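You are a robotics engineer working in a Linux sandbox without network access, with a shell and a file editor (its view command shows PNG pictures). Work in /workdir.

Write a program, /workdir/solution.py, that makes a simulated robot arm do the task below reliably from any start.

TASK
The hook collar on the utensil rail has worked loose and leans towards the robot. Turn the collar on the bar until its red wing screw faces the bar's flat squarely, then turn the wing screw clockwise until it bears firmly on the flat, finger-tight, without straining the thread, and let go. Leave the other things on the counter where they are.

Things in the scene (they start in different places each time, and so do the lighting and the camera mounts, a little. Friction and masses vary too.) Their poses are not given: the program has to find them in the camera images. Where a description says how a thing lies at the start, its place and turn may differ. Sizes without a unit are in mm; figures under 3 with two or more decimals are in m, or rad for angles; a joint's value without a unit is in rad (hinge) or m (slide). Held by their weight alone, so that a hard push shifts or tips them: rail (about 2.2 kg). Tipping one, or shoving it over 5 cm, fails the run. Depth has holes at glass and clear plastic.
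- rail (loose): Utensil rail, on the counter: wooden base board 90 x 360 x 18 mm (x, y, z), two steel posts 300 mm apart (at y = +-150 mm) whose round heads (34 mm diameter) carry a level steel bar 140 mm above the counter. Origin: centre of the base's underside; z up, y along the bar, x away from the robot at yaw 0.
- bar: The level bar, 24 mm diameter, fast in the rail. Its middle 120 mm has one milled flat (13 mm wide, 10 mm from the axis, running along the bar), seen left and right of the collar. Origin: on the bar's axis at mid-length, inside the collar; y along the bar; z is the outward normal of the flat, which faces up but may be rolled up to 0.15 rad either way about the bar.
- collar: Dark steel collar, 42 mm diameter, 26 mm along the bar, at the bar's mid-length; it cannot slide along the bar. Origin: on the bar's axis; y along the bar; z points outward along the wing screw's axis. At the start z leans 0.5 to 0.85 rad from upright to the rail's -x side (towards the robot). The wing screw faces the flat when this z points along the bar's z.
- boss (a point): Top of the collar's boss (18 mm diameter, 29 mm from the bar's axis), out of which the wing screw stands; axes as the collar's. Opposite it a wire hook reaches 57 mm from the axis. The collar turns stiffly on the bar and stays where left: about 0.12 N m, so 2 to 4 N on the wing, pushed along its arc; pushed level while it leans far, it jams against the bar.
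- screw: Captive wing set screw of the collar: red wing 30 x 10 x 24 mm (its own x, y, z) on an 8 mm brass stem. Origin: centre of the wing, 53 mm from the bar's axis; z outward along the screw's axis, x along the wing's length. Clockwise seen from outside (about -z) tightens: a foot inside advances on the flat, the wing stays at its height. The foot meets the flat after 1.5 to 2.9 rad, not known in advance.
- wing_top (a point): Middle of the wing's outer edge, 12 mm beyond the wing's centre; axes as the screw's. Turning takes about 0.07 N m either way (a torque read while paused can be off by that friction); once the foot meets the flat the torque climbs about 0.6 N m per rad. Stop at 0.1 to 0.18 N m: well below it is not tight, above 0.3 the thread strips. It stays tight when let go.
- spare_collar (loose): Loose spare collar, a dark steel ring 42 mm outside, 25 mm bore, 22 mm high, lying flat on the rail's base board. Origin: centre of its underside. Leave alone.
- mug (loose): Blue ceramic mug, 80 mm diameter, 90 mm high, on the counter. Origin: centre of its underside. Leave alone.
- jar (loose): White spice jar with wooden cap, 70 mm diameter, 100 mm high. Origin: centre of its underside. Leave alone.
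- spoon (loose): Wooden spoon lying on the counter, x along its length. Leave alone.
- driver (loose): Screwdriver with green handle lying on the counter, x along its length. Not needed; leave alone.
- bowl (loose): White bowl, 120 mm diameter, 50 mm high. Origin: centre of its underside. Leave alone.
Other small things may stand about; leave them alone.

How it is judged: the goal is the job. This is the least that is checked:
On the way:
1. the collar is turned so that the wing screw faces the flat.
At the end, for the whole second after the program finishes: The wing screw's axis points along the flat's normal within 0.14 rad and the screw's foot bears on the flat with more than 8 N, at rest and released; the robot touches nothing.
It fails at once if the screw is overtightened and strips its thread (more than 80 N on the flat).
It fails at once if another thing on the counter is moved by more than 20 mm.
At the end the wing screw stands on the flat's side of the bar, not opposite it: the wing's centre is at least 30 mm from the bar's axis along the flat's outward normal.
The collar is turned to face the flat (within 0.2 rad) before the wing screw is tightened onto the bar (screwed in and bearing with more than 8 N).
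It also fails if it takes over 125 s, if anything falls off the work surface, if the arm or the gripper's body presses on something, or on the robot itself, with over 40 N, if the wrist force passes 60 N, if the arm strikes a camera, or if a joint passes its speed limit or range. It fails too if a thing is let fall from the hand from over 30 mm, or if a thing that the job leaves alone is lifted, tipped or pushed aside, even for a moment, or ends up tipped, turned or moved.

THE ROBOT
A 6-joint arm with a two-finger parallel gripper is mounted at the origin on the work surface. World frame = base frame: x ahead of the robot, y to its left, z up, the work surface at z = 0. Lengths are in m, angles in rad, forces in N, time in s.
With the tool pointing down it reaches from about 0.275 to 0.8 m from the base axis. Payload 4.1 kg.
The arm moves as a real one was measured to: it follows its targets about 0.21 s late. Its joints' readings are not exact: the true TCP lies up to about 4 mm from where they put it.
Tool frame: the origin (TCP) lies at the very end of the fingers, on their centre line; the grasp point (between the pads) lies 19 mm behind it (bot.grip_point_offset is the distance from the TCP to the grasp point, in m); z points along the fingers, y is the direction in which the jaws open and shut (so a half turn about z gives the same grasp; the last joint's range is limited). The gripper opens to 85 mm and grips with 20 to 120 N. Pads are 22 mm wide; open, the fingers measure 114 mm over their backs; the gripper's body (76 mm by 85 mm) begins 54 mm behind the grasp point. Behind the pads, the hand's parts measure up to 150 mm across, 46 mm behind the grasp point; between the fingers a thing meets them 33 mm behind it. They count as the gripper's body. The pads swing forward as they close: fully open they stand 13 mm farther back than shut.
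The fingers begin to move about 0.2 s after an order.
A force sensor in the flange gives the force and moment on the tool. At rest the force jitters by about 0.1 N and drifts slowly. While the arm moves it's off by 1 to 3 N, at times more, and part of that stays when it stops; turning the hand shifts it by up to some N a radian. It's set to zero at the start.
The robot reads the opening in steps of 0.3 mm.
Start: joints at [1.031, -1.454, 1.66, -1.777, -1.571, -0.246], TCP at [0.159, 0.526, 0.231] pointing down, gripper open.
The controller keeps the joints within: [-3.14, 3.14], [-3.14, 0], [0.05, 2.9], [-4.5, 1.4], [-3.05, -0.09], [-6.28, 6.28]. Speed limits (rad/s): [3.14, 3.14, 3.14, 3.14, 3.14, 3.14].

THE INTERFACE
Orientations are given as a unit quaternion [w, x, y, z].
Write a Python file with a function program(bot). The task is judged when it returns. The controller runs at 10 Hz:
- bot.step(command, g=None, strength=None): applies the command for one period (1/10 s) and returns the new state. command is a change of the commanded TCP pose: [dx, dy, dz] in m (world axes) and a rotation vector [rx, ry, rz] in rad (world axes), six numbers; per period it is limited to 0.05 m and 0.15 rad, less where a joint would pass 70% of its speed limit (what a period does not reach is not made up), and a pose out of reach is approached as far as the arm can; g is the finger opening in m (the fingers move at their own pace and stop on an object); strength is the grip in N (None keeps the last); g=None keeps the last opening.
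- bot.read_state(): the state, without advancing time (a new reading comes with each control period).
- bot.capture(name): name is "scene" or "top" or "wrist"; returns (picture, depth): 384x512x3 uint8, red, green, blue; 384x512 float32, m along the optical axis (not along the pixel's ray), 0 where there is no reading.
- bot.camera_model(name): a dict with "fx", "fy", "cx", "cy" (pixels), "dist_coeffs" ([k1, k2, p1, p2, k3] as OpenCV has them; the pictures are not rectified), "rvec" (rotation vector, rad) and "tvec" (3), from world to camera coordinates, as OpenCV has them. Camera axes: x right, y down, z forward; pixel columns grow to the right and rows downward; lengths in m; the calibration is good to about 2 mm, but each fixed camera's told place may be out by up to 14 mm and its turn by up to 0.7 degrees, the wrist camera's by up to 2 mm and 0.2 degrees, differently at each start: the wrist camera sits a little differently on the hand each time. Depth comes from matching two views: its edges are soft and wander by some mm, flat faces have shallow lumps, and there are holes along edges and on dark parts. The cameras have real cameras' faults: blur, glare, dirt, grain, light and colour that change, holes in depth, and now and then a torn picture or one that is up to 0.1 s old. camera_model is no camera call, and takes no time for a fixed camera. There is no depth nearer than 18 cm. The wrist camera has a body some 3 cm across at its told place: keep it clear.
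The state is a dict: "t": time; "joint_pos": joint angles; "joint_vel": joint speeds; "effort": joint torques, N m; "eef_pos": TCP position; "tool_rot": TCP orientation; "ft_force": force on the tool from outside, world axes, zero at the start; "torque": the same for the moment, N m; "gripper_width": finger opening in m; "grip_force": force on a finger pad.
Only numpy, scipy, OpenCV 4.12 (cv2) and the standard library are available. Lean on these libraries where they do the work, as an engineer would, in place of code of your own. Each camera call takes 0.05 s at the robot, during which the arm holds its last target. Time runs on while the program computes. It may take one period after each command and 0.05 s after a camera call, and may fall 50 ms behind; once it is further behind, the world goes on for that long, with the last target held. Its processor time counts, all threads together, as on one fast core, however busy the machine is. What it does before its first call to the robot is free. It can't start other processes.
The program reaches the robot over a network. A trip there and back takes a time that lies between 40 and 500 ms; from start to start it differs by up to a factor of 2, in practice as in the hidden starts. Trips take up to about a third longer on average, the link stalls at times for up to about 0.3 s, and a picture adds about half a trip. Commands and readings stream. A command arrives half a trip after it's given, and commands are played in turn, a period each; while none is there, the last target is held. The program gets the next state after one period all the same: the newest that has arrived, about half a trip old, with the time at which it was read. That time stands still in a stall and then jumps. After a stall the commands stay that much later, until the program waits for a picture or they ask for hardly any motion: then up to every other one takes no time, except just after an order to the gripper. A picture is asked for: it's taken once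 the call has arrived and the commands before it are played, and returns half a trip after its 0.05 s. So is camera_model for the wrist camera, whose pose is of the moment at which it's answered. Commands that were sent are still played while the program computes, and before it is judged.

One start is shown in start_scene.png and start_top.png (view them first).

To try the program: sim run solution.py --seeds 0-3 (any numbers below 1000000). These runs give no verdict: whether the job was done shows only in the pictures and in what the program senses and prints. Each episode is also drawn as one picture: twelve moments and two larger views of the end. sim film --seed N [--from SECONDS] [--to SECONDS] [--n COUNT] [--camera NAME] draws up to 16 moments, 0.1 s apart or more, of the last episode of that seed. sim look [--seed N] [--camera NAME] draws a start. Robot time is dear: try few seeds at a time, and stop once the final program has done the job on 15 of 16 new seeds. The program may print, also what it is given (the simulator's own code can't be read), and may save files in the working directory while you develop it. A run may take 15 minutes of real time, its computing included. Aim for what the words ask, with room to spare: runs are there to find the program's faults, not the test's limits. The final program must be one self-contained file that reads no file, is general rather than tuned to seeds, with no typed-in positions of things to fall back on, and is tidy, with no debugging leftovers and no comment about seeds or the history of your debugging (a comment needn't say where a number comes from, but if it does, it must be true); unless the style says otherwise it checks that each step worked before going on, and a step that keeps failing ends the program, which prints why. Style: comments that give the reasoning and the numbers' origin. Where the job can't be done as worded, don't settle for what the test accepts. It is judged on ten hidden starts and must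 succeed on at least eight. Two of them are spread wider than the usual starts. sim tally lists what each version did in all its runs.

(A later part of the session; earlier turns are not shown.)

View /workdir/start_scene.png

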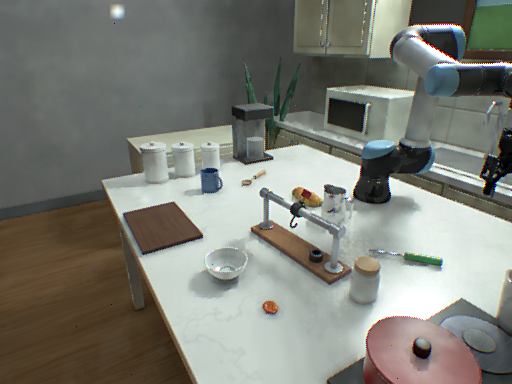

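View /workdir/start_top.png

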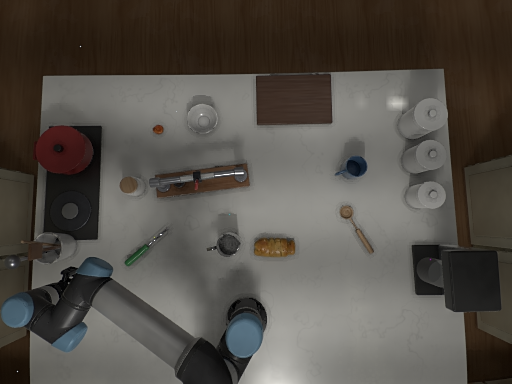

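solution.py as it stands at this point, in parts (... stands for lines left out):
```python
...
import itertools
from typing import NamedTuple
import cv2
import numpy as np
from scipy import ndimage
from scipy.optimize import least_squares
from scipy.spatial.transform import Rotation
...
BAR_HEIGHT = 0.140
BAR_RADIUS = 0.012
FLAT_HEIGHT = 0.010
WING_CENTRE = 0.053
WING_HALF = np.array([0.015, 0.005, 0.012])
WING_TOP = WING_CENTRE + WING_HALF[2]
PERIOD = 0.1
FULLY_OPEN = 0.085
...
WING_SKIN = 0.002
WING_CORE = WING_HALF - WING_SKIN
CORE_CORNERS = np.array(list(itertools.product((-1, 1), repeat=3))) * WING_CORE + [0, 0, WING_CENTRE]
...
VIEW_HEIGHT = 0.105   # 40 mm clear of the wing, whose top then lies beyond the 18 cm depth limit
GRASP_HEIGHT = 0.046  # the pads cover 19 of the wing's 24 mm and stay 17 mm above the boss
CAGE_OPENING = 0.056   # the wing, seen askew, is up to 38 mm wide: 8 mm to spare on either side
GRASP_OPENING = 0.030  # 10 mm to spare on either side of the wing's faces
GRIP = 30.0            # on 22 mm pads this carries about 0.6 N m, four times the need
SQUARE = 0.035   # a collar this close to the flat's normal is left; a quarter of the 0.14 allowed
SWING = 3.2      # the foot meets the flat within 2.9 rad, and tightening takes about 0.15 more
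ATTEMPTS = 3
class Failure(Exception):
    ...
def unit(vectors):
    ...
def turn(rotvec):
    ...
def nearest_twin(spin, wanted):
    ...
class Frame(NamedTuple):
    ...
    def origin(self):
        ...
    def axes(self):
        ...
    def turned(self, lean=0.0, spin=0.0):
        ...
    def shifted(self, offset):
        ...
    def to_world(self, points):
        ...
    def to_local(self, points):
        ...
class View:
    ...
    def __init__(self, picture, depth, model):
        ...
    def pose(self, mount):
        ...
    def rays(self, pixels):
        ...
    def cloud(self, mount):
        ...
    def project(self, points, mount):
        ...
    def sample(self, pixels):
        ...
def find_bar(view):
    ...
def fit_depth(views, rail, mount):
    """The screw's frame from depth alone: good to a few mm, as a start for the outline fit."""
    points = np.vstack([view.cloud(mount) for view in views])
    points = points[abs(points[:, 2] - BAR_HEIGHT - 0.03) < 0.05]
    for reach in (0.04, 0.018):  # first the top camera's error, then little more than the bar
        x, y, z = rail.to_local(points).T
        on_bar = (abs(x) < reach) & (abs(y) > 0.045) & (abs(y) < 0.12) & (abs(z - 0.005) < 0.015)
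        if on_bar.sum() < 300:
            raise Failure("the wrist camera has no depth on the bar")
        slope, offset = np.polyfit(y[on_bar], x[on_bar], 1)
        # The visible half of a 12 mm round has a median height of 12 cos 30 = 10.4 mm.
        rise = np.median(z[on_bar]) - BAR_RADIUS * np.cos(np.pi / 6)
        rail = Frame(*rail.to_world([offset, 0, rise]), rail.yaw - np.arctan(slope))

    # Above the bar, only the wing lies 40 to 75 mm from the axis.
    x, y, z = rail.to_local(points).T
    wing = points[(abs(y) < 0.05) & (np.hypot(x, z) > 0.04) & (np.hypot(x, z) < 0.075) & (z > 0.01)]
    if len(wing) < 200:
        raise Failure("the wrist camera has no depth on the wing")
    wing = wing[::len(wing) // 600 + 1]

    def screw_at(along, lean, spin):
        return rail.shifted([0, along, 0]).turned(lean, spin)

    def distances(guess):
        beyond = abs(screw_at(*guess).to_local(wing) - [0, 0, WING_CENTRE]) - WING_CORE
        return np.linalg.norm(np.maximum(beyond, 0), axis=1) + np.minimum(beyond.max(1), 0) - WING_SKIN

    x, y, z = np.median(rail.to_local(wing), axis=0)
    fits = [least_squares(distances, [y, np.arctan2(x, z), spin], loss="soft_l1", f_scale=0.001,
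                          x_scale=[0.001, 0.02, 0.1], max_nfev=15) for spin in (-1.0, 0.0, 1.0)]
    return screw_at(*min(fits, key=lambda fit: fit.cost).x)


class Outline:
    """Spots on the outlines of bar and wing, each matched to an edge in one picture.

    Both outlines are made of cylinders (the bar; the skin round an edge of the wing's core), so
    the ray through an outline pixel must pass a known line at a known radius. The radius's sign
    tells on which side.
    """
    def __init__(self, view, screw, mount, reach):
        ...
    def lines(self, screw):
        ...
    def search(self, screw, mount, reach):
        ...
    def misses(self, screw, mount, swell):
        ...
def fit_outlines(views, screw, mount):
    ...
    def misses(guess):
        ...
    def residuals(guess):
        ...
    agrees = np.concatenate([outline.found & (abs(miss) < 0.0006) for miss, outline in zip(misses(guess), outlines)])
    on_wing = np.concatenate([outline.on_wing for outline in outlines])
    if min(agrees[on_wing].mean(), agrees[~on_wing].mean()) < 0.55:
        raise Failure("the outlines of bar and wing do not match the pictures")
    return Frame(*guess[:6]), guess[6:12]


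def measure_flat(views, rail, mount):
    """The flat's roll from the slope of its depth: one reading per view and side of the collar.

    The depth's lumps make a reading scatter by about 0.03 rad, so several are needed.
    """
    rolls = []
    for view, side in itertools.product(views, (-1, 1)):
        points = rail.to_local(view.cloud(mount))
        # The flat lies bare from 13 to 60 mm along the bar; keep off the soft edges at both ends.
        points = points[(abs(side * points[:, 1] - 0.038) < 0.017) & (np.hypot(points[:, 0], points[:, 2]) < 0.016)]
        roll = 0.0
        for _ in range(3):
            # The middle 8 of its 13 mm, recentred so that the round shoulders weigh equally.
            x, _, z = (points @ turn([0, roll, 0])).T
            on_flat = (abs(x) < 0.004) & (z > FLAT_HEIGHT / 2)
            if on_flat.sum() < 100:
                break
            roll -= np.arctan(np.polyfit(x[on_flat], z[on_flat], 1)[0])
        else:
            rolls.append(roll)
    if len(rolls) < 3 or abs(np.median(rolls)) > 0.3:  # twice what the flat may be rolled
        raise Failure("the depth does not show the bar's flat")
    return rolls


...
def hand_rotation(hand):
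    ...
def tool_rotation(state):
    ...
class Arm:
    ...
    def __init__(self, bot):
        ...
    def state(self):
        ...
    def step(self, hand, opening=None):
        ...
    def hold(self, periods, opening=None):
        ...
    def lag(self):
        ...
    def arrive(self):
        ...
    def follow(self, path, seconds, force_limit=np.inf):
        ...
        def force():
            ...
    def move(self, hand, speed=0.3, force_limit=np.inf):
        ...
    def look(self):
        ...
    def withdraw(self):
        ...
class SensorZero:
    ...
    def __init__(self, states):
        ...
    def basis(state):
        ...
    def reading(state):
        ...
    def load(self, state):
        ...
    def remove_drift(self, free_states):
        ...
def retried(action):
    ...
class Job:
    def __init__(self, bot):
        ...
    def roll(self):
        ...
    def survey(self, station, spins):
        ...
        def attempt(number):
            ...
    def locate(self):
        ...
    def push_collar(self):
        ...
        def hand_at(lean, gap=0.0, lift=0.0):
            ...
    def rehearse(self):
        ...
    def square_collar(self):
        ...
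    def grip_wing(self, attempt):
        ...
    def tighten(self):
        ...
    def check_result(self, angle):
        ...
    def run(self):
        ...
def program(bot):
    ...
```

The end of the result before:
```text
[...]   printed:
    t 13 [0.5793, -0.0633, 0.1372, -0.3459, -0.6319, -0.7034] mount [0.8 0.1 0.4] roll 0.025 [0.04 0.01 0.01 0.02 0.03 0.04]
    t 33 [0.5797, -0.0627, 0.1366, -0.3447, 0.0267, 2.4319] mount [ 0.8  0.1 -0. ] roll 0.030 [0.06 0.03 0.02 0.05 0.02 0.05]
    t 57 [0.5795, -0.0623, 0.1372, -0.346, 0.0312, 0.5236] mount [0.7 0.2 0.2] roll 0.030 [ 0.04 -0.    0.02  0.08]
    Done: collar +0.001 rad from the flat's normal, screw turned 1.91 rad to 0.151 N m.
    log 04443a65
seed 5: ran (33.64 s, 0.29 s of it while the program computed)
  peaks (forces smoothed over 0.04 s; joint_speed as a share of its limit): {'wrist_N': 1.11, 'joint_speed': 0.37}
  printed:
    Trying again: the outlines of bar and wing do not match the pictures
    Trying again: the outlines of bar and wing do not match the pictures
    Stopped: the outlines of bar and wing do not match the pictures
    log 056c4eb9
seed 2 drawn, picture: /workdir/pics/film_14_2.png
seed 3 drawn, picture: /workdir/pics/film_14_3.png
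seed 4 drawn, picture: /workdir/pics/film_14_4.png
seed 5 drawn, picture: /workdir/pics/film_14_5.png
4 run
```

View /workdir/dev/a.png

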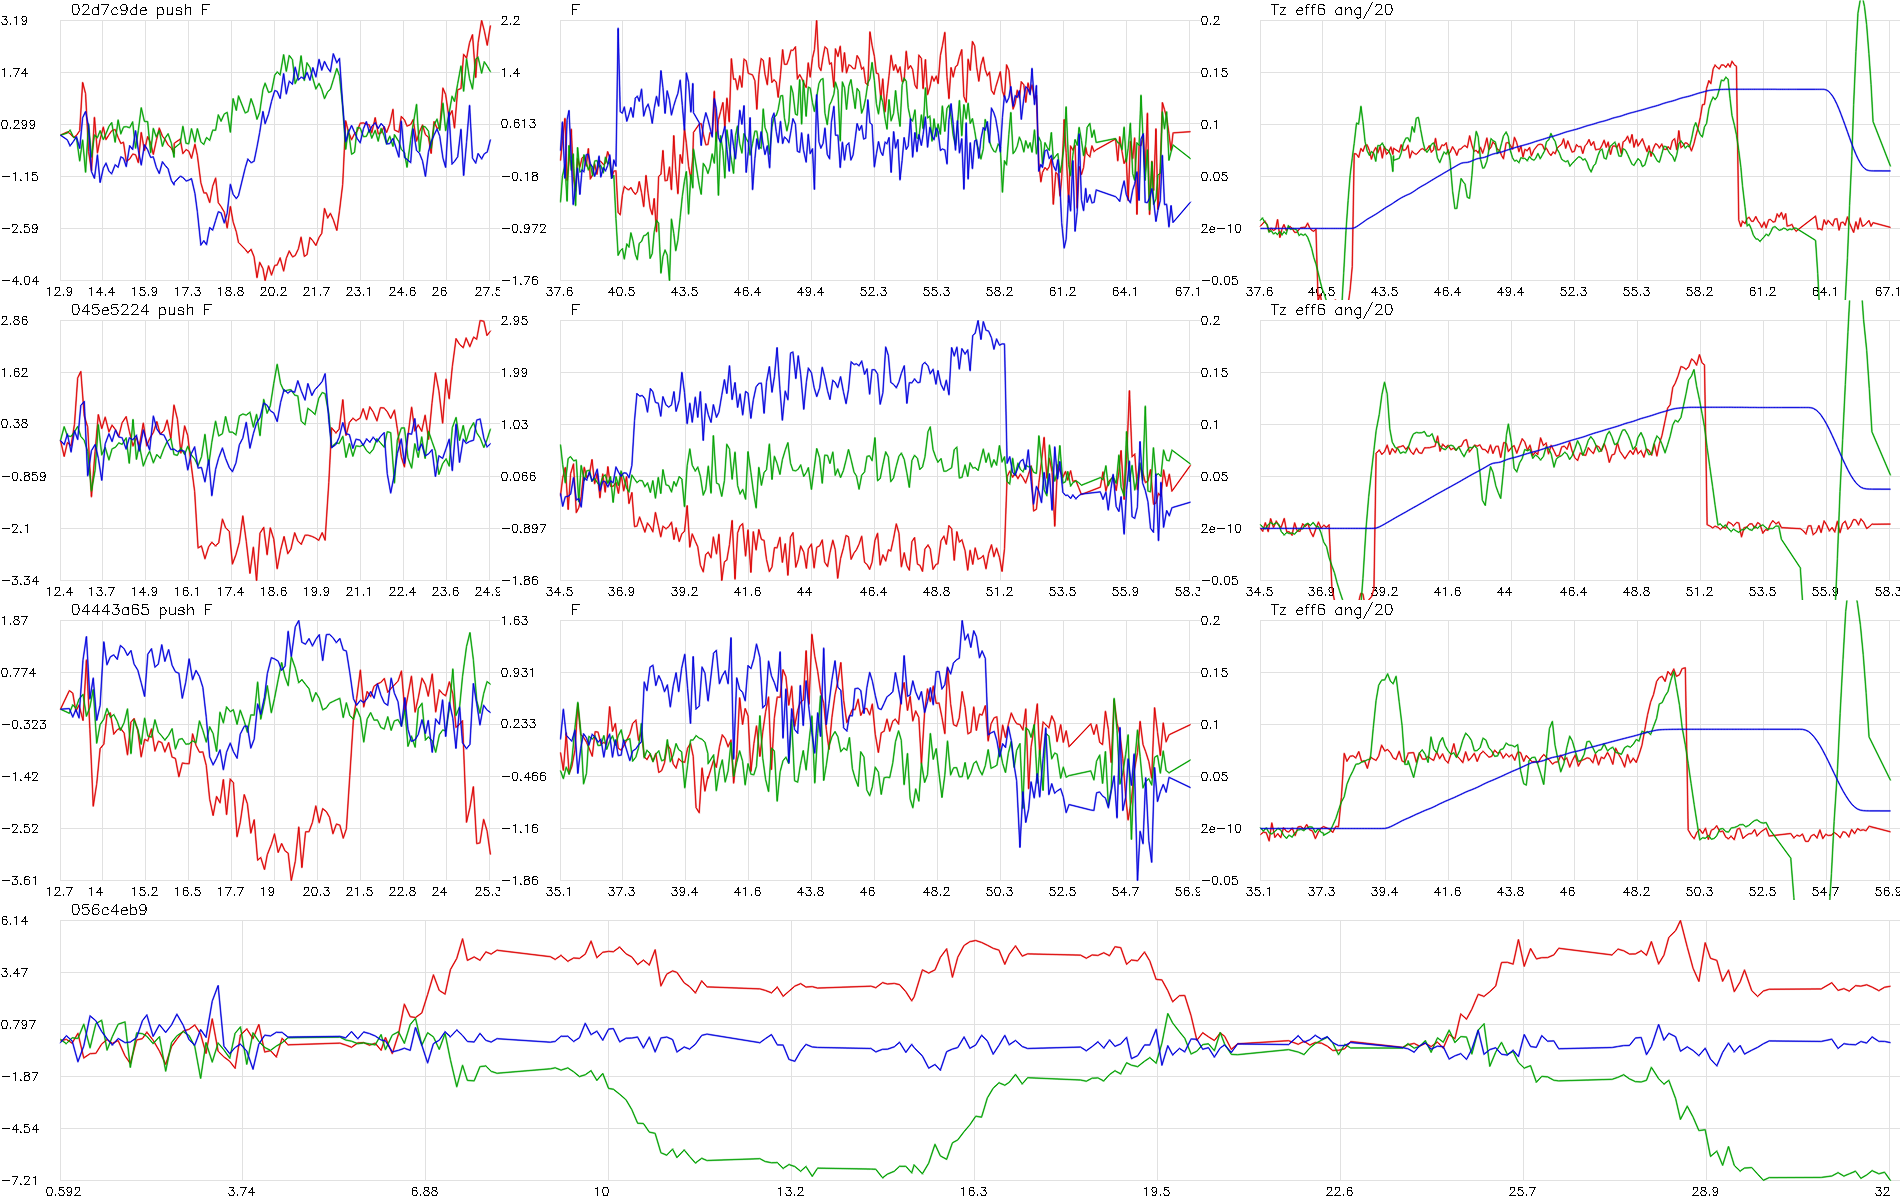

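```bash
cd /workdir; cat > dev/rp.py <<'E'
import pickle,sys
sys.path.insert(0,'.')
import solution; from solution import *
np.set_printoptions(precision=3,suppress=True,linewidth=150)
k=sys.argv[1]; o=pickle.load(open('dev/logs/%s.pkl'%k,'rb'))
V=[View(*p[1],m) for p,m in zip(o['pics'],o['models'])]
rail=find_bar(V[0]); print(rail)
last=[]; O=solution.Outline
class O2(O):
    def __init__(s,v,screw,m,r): O.__init__(s,v,screw,m,r); s.screw=screw; s.m=m; last.append(s)
solution.Outline=O2
rows=[]
for a in map(int,sys.argv[2:]):
    vs=V[a:a+3]; s=fit_depth(vs,rail,np.zeros(6)); print(np.array(s))
    try: s,m=fit_outlines(vs,s,np.zeros(6)); print(np.array(s),m*1e3)
    except Failure as f: print(f)
    row=[]
    for ol in last[-len(vs):]:
        v=ol.view; ms=ol.misses(ol.screw,ol.m,np.zeros(2))
        print([(ol.found[p].mean().round(2),np.percentile(ms[p&ol.found]*1e3,[10,50,90]).round(2)) for p in (~ol.on_wing,ol.on_wing)])
        px=cv2.projectPoints(ol.rays,np.zeros(3),np.zeros(3),v.matrix,v.distortion)[0][:,0]
        c=v.project(ol.screw.to_world([[0,0,0.03]]),ol.m)[0].astype(int)-80
        im=cv2.resize(np.clip(v.picture[c[1]:c[1]+160,c[0]:c[0]+160,::-1]*160,0,255).astype(np.uint8),None,fx=4,fy=4,interpolation=cv2.INTER_CUBIC)
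        for p,f in zip(px,ol.found): cv2.circle(im,tuple((((p-c+0.5)*4-0.5)*16).astype(int)),20,(0,255,0) if f else (255,0,0),-1,cv2.LINE_AA,4)
        row.append(im)
    rows.append(np.hstack(row))
cv2.imwrite('dev/a.png',np.vstack(rows)); print([np.median(p[1][0]) for p in o['pics']])
E
python3 dev/rp.py 056c4eb9 1 4
```

View /workdir/dev/a.png

```text
Frame(x=np.float64(0.5025000000000003), y=np.float64(0.027500000000000687), z=0.14, yaw=np.float64(-0.15999999999999903), lean=0.0, spin=0.0)
[ 0.502  0.028  0.138 -0.182 -0.631 -0.262]
the outlines of bar and wing do not match the pictures
[(np.float64(0.73), array([-1.83,  0.37,  1.7 ])), (np.float64(0.94), array([-0.76, -0.37, -0.18]))]
[(np.float64(0.8), array([-1.65, -0.32,  1.45])), (np.float64(1.0), array([-0.73, -0.19,  0.04]))]
[(np.float64(0.62), array([-1.85,  0.17,  0.63])), (np.float64(0.88), array([-0.77, -0.18,  0.95]))]
[ 0.502  0.028  0.138 -0.184 -0.63  -0.268]
the outlines of bar and wing do not match the pictures
[(np.float64(0.73), array([-1.7 ,  0.8 ,  1.51])), (np.float64(0.83), array([-0.59, -0.19, -0.  ]))]
[(np.float64(0.78), array([-1.72, -0.23,  1.52])), (np.float64(1.0), array([-0.81, -0.2 ,  0.2 ]))]
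[(np.float64(0.7), array([-1.91,  0.7 ,  1.82])), (np.float64(0.88), array([-0.61, -0.39, -0.19]))]
[np.float64(162.0), np.float64(13.0), np.float64(14.0), np.float64(13.0), np.float64(12.0), np.float64(13.0), np.float64(13.0), np.float64(12.0), np.float64(13.0), np.float64(12.0)]
```

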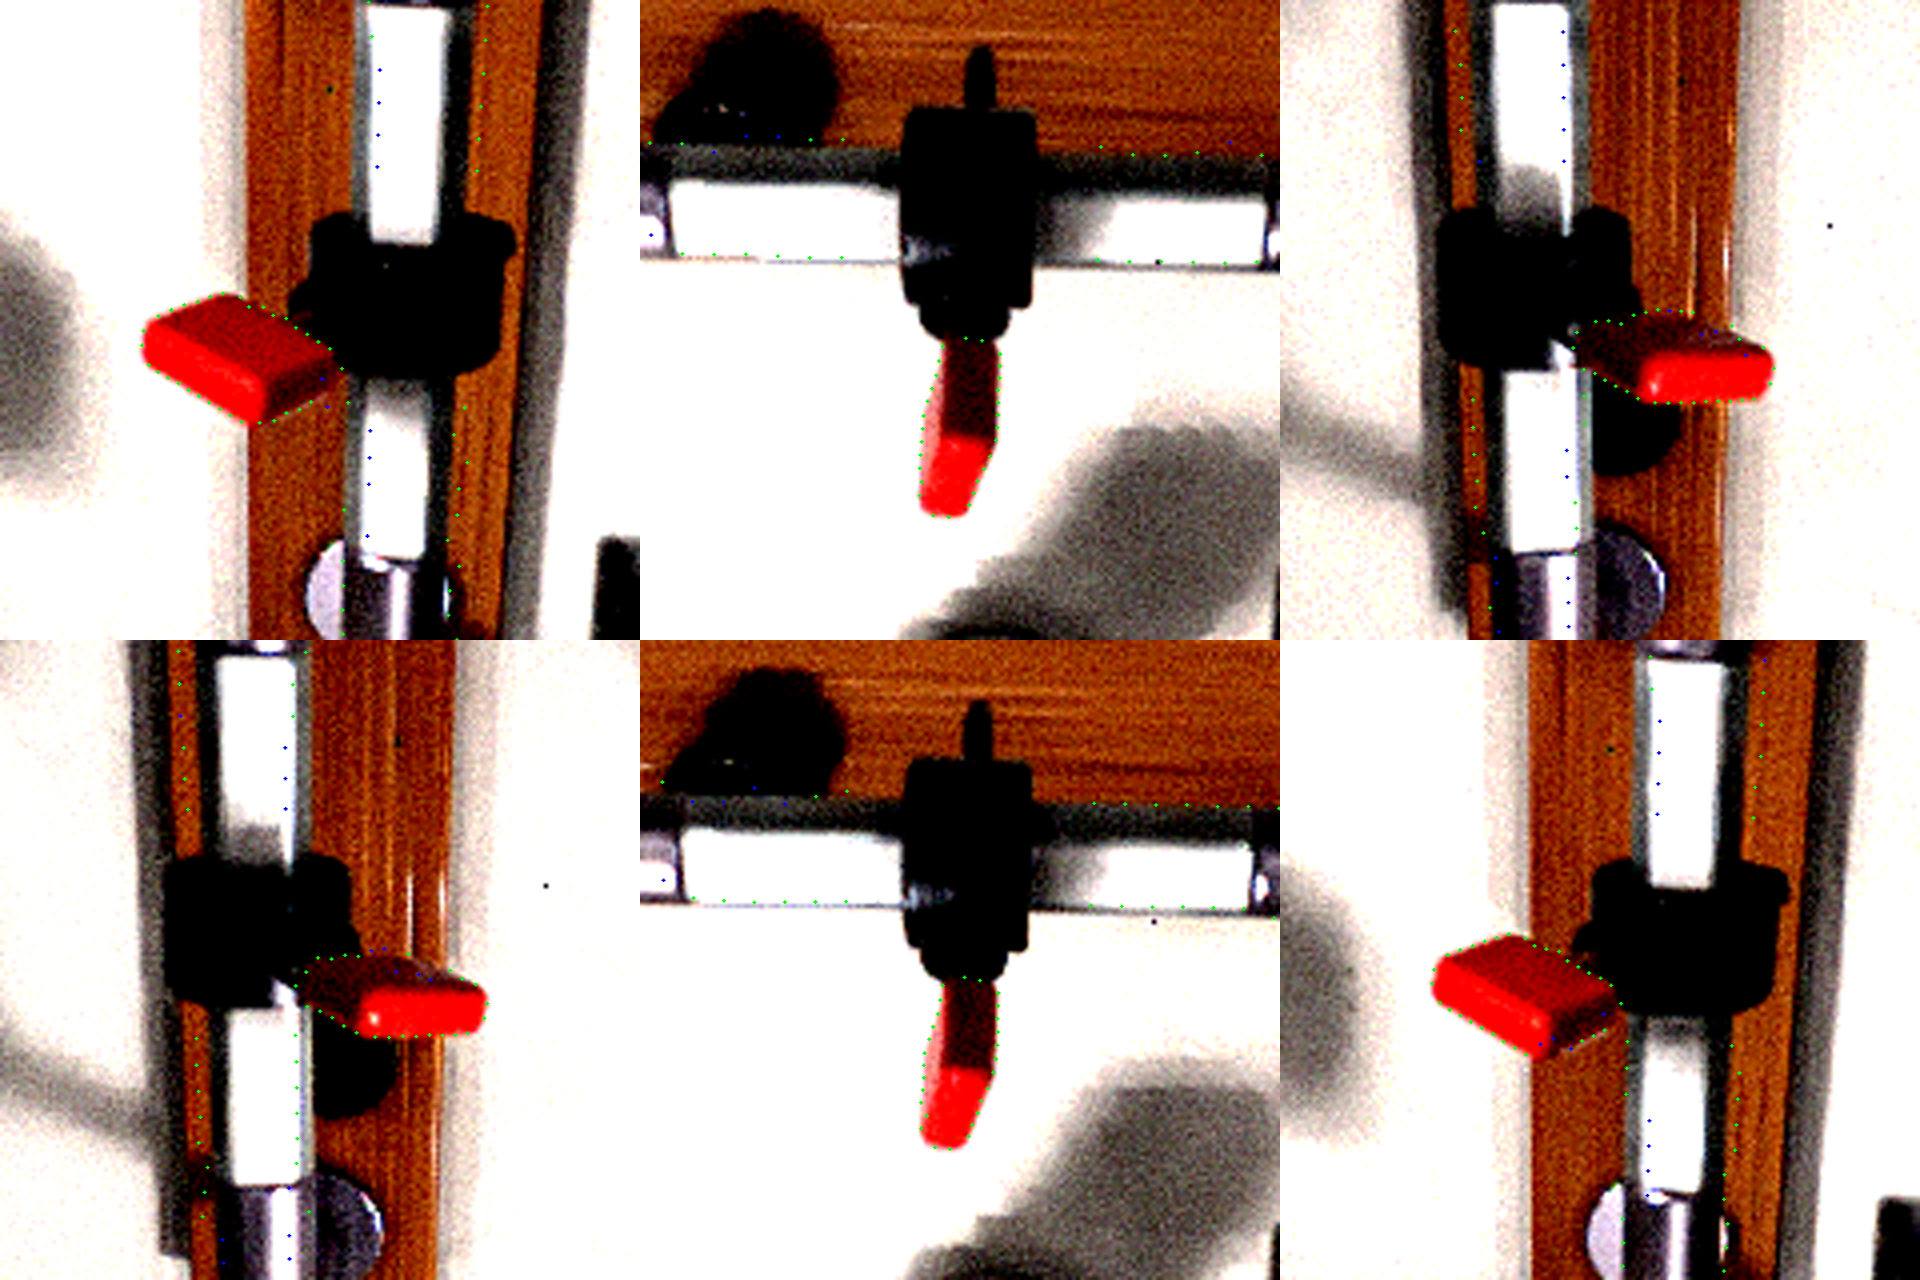

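```bash
cd /workdir; cp solution.py dev/sol_v2.py; python3 - <<'E'
s=open('solution.py').read()
a=s.index('class Outline:'); b=s.index('def measure_flat')
new='''class WingOutline:
    """Spots on the wing's outline in one picture, each matched to an edge there.

    The outline is the skin round some edges of the wing's core, so the ray through an outline
    pixel must pass such an edge at the skin's thickness.
    """

    def __init__(self, view, screw, mount, reach):
        self.view = view
        corners = view.project(screw.to_world(CORE_CORNERS), mount)
        hull = cv2.convexHull(corners.astype(np.float32), clockwise=True, returnPoints=False)[:, 0]
        spots = []
        for i, j in zip(hull, np.roll(hull, -1)):
            edge = CORE_CORNERS[j] - CORE_CORNERS[i]
            count = int(np.linalg.norm(corners[i] - corners[j]) / 3)  # a spot every 3 pixels
            spots += [(CORE_CORNERS[i] + edge * (k + 0.5) / count, unit(edge)) for k in range(count)]
        self.points, self.directions = map(np.array, zip(*spots))
        self.found, self.rays = self.search(screw, mount, reach)

    def search(self, screw, mount, reach):
        """Look up to `reach` pixels across the expected outline for the best edge."""
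        view = self.view
        points, directions = screw.to_world(self.points), self.directions @ screw.axes.T
        rim = points + WING_SKIN * unit(np.cross(points - view.pose(mount)[1], directions))
        pixels = view.project(rim, mount)
        tangent = unit(view.project(rim + 0.001 * directions, mount) - pixels)
        outward = tangent[:, ::-1] * [-1, 1]

        # Five profiles side by side, over the spot's own 3 pixels of edge, average the grain out.
        step = 0.25
        offsets = np.arange(-reach - 2, reach + 2 + step, step)
        across = pixels[:, None] + offsets[:, None] * outward[:, None]
        profile = np.mean([view.sample(across + 0.6 * k * tangent[:, None]) for k in range(-2, 3)], axis=0)

        # Redness (red less green) falls on leaving the wing, be it for counter, steel or wood.
        fall = -ndimage.gaussian_filter1d(profile[..., 0] - profile[..., 1], 0.6 / step, axis=1, order=1) / step
        is_peak = (fall == ndimage.maximum_filter1d(fall, 5, axis=1)) & (abs(offsets) <= reach)
        score = fall * is_peak * np.exp(-0.5 * (offsets / reach) ** 2)
        found = score.max(1) > 0.015  # at least 1.5% of the median brightness a pixel
        return found, view.rays(pixels + offsets[score.argmax(1), None] * outward)

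    def misses(self, screw, mount):
        """How far each edge in the picture lies outside the model's outline."""
        axes, eye = self.view.pose(mount)
        outward = unit(np.cross(self.rays @ axes.T, self.directions @ screw.axes.T))
        return np.sum((eye - screw.to_world(self.points)) * outward, axis=1) - WING_SKIN


def bar_slices(view, rail, mount):
    """The middle of the bar's visible side, for each 10 mm of its length, in camera axes.

    Depth edges wander, but alike on both sides, so the mean of a slice lies on the line from the
    camera to the bar's axis. Slices with many holes would be lopsided and are left out.
    """
    x, y, z = rail.to_local(view.cloud(mount)).T
    on_bar = (np.hypot(x, z) < BAR_RADIUS + 0.005) & (abs(y) > 0.03) & (abs(y) < 0.12)
    return view.points[on_bar], np.floor(y[on_bar] / 0.01)


def fit_outlines(views, screw, mount):
    """Fit the screw's frame and the camera's mount to the wing's outlines and the bar's depth.

    As only the hand turned between the views, an error of the mount moves with the hand and the
    screw does not, which tells them apart. The arm's own error is common to camera and fingers.
    """
    bars = []
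    for view in views:
        x, y, z = screw.turned().to_local(view.cloud(mount)).T
        bars.append(view.points[(np.hypot(x, z) < BAR_RADIUS + 0.005) & (abs(y) > 0.065) & (abs(y) < 0.125)])

    def wing_misses(guess):
        return np.concatenate([outline.misses(Frame(*guess[:6]), guess[6:12]) for outline in outlines]) - guess[12]

    def bar_misses(guess):
        poses = [view.pose(guess[6:12]) for view in views]
        x, y, z = Frame(*guess[:4]).to_local(np.vstack([bar @ axes.T + eye for bar, (axes, eye) in zip(bars, poses)])).T
        return np.hypot(x, z-guess[13]*y) - BAR_RADIUS

    def residuals(guess):
        return np.r_[0.3 * np.arcsinh(wing_misses(guess)[found] / 0.0003), 0.1 * np.arcsinh(bar_misses(guess) / 0.0005),
                     guess[6:9] / 0.0012, guess[9:12] / 0.002]

    guess = np.r_[screw, mount, 0.0,0.0]
    for reach in (7, 4, 2):  # 7 pixels are about 5 mm, more than the depth fit's error
        outlines = [WingOutline(view, Frame(*guess[:6]), guess[6:12], reach) for view in views]
        found = np.concatenate([outline.found for outline in outlines])
        guess = least_squares(residuals, guess, x_scale="jac", max_nfev=8).x

    # A right fit has some 90% of the spots within 0.6 mm (a pixel) of an edge.
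    print('   ',np.mean(found & (abs(wing_misses(guess)) < 0.0006)).round(2),guess[12:]*1e3,np.percentile(bar_misses(guess),[10,50,90])*1e3,[len(b) for b in bars])
    if np.mean(found & (abs(wing_misses(guess)) < 0.0006)) < 0.55:
        raise Failure("the wing's outline does not match the pictures")
    return Frame(*guess[:6]), guess[6:12]


'''
open('dev/sol_v3.py','w').write(s[:a]+new+s[b:])
E
cat > dev/cmp.py <<'E'
import pickle,sys,glob,time
sys.path.insert(0,'dev')
import sol_v2,sol_v3; import numpy as np
np.set_printoptions(precision=3,suppress=True,linewidth=150)
for f in sorted(glob.glob('dev/logs/*.pkl')+glob.glob('dev/old/*.pkl')):
    o=pickle.load(open(f,'rb')); print(f)
    V=[sol_v3.View(*p[1],m) for p,m in zip(o['pics'],o['models'])]
    rail=sol_v3.find_bar(V[0])
    for a in (1,4):
        vs=V[a:a+3]; s0=sol_v3.fit_depth(vs,rail,np.zeros(6))
        for S in (sol_v2,sol_v3):
            try:
                t=time.time(); s,m=S.fit_outlines(vs,s0,np.zeros(6)); t=time.time()-t; print(S.__name__,np.array(s)*[1e3,1e3,1e3,1,1,1],m[:3]*1e3,'wing',s.to_world([0,0,.053])*1e3,'roll %.3f'%np.median(S.measure_flat(vs,s.turned(),m)),'%.2f'%t)
            except S.Failure as e: print(e)
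E
OMP_NUM_THREADS=1 python3 dev/cmp.py
```

```text
dev/logs/02d7c9de.pkl
sol_v2 [607.391  -6.987 138.329  -0.341  -0.754   0.068] [ 0.368 -1.235  0.307] wing [573.184   5.157 176.948] roll 0.050 0.36
    0.99 [-0.361  1.521] [-0.931 -0.031  0.857] [2959, 3756, 3930]
sol_v3 [607.506  -6.987 137.929  -0.339  -0.761   0.066] [ 0.518 -1.577 -0.544] wing [573.017   5.172 176.292] roll 0.038 0.80
sol_v2 [607.597  -6.608 138.099  -0.341   0.039   0.07 ] [ 0.444 -1.177 -0.056] wing [609.544  -7.299 191.058] roll 0.033 0.41
    0.85 [-0.366  0.682] [-0.886 -0.02   0.84 ] [3845, 3756, 3868]
sol_v3 [607.527  -6.581 138.012  -0.339   0.038   0.065] [ 0.64  -1.429 -0.493] wing [609.449  -7.26  190.973] roll 0.034 0.83
dev/logs/04443a65.pkl
sol_v2 [579.321 -63.326 137.202  -0.346  -0.632   2.438] [0.794 0.127 0.394] wing [549.871 -52.711 179.969] roll 0.025 0.45
    0.97 [-0.82   2.437] [-0.924 -0.013  0.846] [2609, 4013, 3953]
sol_v3 [579.431 -63.366 137.051  -0.346  -0.635   2.438] [0.692 0.266 0.091] wing [549.871 -52.698 179.729] roll 0.023 0.78
sol_v2 [579.654 -62.699 136.906  -0.345   0.027   2.431] [ 0.781  0.176 -0.031] wing [581.018 -63.189 189.886] roll 0.040 0.44
    0.7 [-0.449  2.557] [-0.89  -0.015  0.843] [3855, 2793, 3775]
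sol_v3 [579.407 -62.799 137.062  -0.347   0.032   2.436] [0.761 0.322 0.11 ] wing [580.978 -63.366 190.036] roll 0.044 0.88
dev/logs/045e5224.pkl
sol_v2 [566.209  -2.327 139.844   0.052  -0.649  -0.293] [0.848 0.072 0.325] wing [534.237  -3.987 182.081] roll -0.128 0.42
    0.93 [-0.568  3.589] [-0.906 -0.019  0.868] [2941, 3903, 3644]
sol_v3 [566.281  -2.217 139.775   0.054  -0.652  -0.295] [ 0.748  0.002 -0.001] wing [534.184  -3.942 181.916] roll -0.130 0.79
sol_v2 [565.926  -2.012 139.356   0.053  -0.122  -0.287] [ 0.784  0.138 -0.149] wing [559.496  -2.355 191.964] roll -0.099 0.41
    0.77 [-0.356  5.458] [-0.868 -0.021  0.847] [3816, 2787, 3921]
sol_v3 [565.962  -2.037 139.634   0.054  -0.124  -0.289] [0.408 0.403 0.138] wing [559.441  -2.388 192.23 ] roll -0.104 0.81
dev/logs/056c4eb9.pkl
the outlines of bar and wing do not match the pictures
    0.83 [-0.414  2.344] [-0.881 -0.012  0.857] [2130, 3609, 3505]
sol_v3 [501.317  27.852 138.505  -0.185  -0.63   -0.224] [0.321 1.31  0.45 ] wing [470.607  33.607 181.316] roll -0.129 0.66
the outlines of bar and wing do not match the pictures
    0.79 [-0.446  2.281] [-0.92  -0.017  0.873] [3010, 2927, 1896]
sol_v3 [501.424  27.953 138.489  -0.185  -0.636  -0.219] [0.286 1.284 0.441] wing [470.466  33.754 181.115] roll -0.147 0.64
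dev/old/047232a7.pkl
sol_v2 [440.373 134.779 140.029   0.347  -0.644  -0.746] [ 1.943 -0.468  0.303] wing [410.466 123.968 182.428] roll -0.058 0.42
    0.93 [-0.489  2.281] [-0.936 -0.037  0.824] [1958, 3390, 3026]
sol_v3 [440.505 134.638 139.54    0.346  -0.644  -0.743] [ 2.054 -0.747 -0.259] wing [410.553 123.84  181.91 ] roll -0.059 0.58
sol_v2 [440.568 135.476 139.751   0.349  -0.076   2.405] [ 2.03  -0.641  0.152] wing [436.773 134.097 192.597] roll -0.050 0.32
    0.93 [-0.314  3.071] [-0.907 -0.027  0.854] [3175, 2512, 3443]
sol_v3 [440.66  135.616 139.554   0.348  -0.079   2.401] [ 2.078 -0.455 -0.159] wing [436.726 134.187 192.389] roll -0.049 0.62
dev/old/048000c3.pkl
sol_v2 [563.892 -94.004 139.132  -0.4    -0.823  -0.471] [ 0.462 -1.025  0.27 ] wing [528.112 -78.871 175.185] roll 0.073 0.32
    0.89 [-0.641  3.606] [-0.906 -0.034  0.85 ] [2702, 3638, 3914]
sol_v3 [564.011 -94.093 138.915  -0.4    -0.829  -0.469] [ 0.393 -1.303 -0.449] wing [528.015 -78.859 174.708] roll 0.077 0.78
sol_v2 [564.143 -93.416 138.838  -0.395   0.059  -0.46 ] [ 0.491 -1.102 -0.008] wing [567.047 -94.628 191.745] roll 0.104 0.35
    0.84 [-0.424  1.106] [-0.878 -0.01   0.82 ] [3731, 2632, 3685]
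sol_v3 [564.262 -93.281 138.883  -0.399   0.056  -0.461] [ 0.344 -1.025 -0.354] wing [566.98  -94.426 191.801] roll 0.104 0.70
```

```bash
cd /workdir; python3 - <<'E'
s=open('dev/sol_v3.py').read()
a=s.index('def bar_slices'); b=s.index('def measure_flat')
new='''def fit_closely(views, screw, mount):
    """Fit the screw's frame and the camera's mount to the wing's outlines and the bar's depth.

    As only the hand turned between the views, an error of the mount moves with the hand and the
    screw does not, which tells them apart. The arm's own error is common to camera and fingers.
    The bar is taken from depth because its shine makes stronger edges than its outline does.
    """
    bars = []
    for view in views:
        # The round stretches between the flat and the posts' heads.
        x, y, z = screw.turned().to_local(view.cloud(mount)).T
        bar = view.points[(np.hypot(x, z) < BAR_RADIUS + 0.005) & (abs(y) > 0.065) & (abs(y) < 0.125)]
        bars.append(np.random.default_rng(0).permutation(bar)[:800])

    # The guess is the frame, the mount, and how much blur and gloss thin the wing all round.
    def wing_misses(guess):
        return np.concatenate([outline.misses(Frame(*guess[:6]), guess[6:12]) for outline in outlines]) + guess[12]

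    def bar_misses(guess):
        poses = [view.pose(guess[6:12]) for view in views]
        points = np.vstack([bar @ axes.T + eye for bar, (axes, eye) in zip(bars, poses)])
        x, _, z = Frame(*guess[:4]).to_local(points).T
        return np.hypot(x, z) - BAR_RADIUS

    def residuals(guess):
        # Edges scatter by about 0.3 mm and depth by 0.6 mm; arcsinh keeps outliers from pulling.
        # Neighbours err alike, so they are weighed down against what is told of the mount:
        # that it is within 2 mm and 0.2 degrees.
        return np.r_[0.3 * np.arcsinh(wing_misses(guess)[found] / 0.0003),
                     0.2 * np.arcsinh(bar_misses(guess) / 0.0006),
                     guess[6:9] / 0.0012, guess[9:12] / 0.002]

    guess = np.r_[screw, mount, 0.0]
    for reach in (7, 4, 2):  # 7 pixels are about 5 mm, more than the rough fit's error
        outlines = [WingOutline(view, Frame(*guess[:6]), guess[6:12], reach) for view in views]
        found = np.concatenate([outline.found for outline in outlines])
        guess = least_squares(residuals, guess, x_scale="jac", max_nfev=8).x

    # A right fit has 70% or more of the spots within 0.6 mm (a pixel) of an edge.
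    if np.mean(found & (abs(wing_misses(guess)) < 0.0006)) < 0.45:
        raise Failure("the wing's outline does not match the pictures")
    return Frame(*guess[:6]), guess[6:12]


'''
s=s[:a]+new+s[b:]
s=s.replace('fit_outlines(','fit_closely(').replace('fit_depth(','fit_roughly(').replace('as a start for the outline fit','as a start for the close fit')
open('solution.py','w').write(s)
E
cat > dev/rp.py <<'E'
import pickle,sys,glob
sys.path.insert(0,'.')
import solution; from solution import *
np.set_printoptions(precision=3,suppress=True,linewidth=150)
last=[]; O=solution.WingOutline
class O2(O):
    def __init__(s,v,screw,m,r): O.__init__(s,v,screw,m,r); s.screw=screw; s.m=m; last.append(s)
solution.WingOutline=O2
rows=[]
for k in sys.argv[1:]:
  o=pickle.load(open('dev/logs/%s.pkl'%k,'rb'))
  V=[View(*p[1],m) for p,m in zip(o['pics'],o['models'])]
  rail=find_bar(V[0]); row=[]; print(k,np.median(o['pics'][1][1][0]))
  for a in (1,4):
    vs=V[a:a+3]; s0=fit_roughly(vs,rail,np.zeros(6))
    try: s,m=fit_closely(vs,s0,np.zeros(6)); print(' ',np.array(s),m[:3]*1e3,(np.array(s)-s0)*[1e3,1e3,1e3,1,1,1],end=' ')
    except Failure as f: print(f)
    ms=np.concatenate([ol.misses(s,m) for ol in last[-3:]]); fo=np.concatenate([ol.found for ol in last[-3:]]); print('share %.2f'%np.mean(fo&(abs(ms-np.median(ms[fo]))<0.0006)))
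    for ol in last[-len(vs):]:
        v=ol.view
        px=cv2.projectPoints(ol.rays,np.zeros(3),np.zeros(3),v.matrix,v.distortion)[0][:,0]
        c=v.project(ol.screw.to_world([[0,0,0.053]]),ol.m)[0].astype(int)-40
        im=cv2.resize(np.clip(v.picture[c[1]:c[1]+80,c[0]:c[0]+80,::-1]*160,0,255).astype(np.uint8),None,fx=4,fy=4,interpolation=cv2.INTER_CUBIC)
        for p,f in zip(px,ol.found): cv2.circle(im,tuple((((p-c+0.5)*4-0.5)*16).astype(int)),20,(0,255,0) if f else (255,0,0),-1,cv2.LINE_AA,4)
        row.append(im)
  rows.append(np.hstack(row))
cv2.imwrite('dev/b.png',np.vstack(rows))
E
python3 dev/rp.py 02d7c9de 04443a65 045e5224 056c4eb9
```

View /workdir/dev/b.png

```text
02d7c9de 110.0
  [ 0.608 -0.007  0.138 -0.339 -0.762  0.066] [ 0.329 -1.552 -0.534] [-0.014 -0.278  0.056  0.001  0.006 -0.066] share 0.99
  [ 0.608 -0.007  0.138 -0.34   0.039  0.065] [ 0.655 -1.361 -0.469] [-1.098 -1.104  0.117  0.001  0.024  0.025] share 0.81
04443a65 118.0
  [ 0.579 -0.063  0.137 -0.346 -0.635  2.437] [0.568 0.302 0.103] [-0.457 -0.649  0.125 -0.005  0.003  0.006] share 0.99
  [ 0.579 -0.063  0.137 -0.347  0.033  2.435] [0.685 0.17  0.058] [-0.983  0.148  0.21  -0.007  0.017  0.   ] share 0.72
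045e5224 63.0
  [ 0.566 -0.002  0.14   0.054 -0.653 -0.296] [0.612 0.077 0.026] [-0.037 -0.26   0.214 -0.002  0.004  0.007] share 0.90
  [ 0.566 -0.002  0.14   0.056 -0.124 -0.287] [0.191 0.128 0.044] [ 1.175 -0.071  0.406  0.001 -0.026  0.007] share 0.74
056c4eb9 13.0
  [ 0.501  0.028  0.139 -0.185 -0.63  -0.224] [0.12  1.399 0.48 ] [-0.822 -0.376  0.243 -0.004  0.     0.038] share 0.83
  [ 0.501  0.028  0.139 -0.185 -0.637 -0.218] [0.12  1.341 0.461] [-0.578 -0.21   0.183 -0.    -0.006  0.05 ] share 0.80
```

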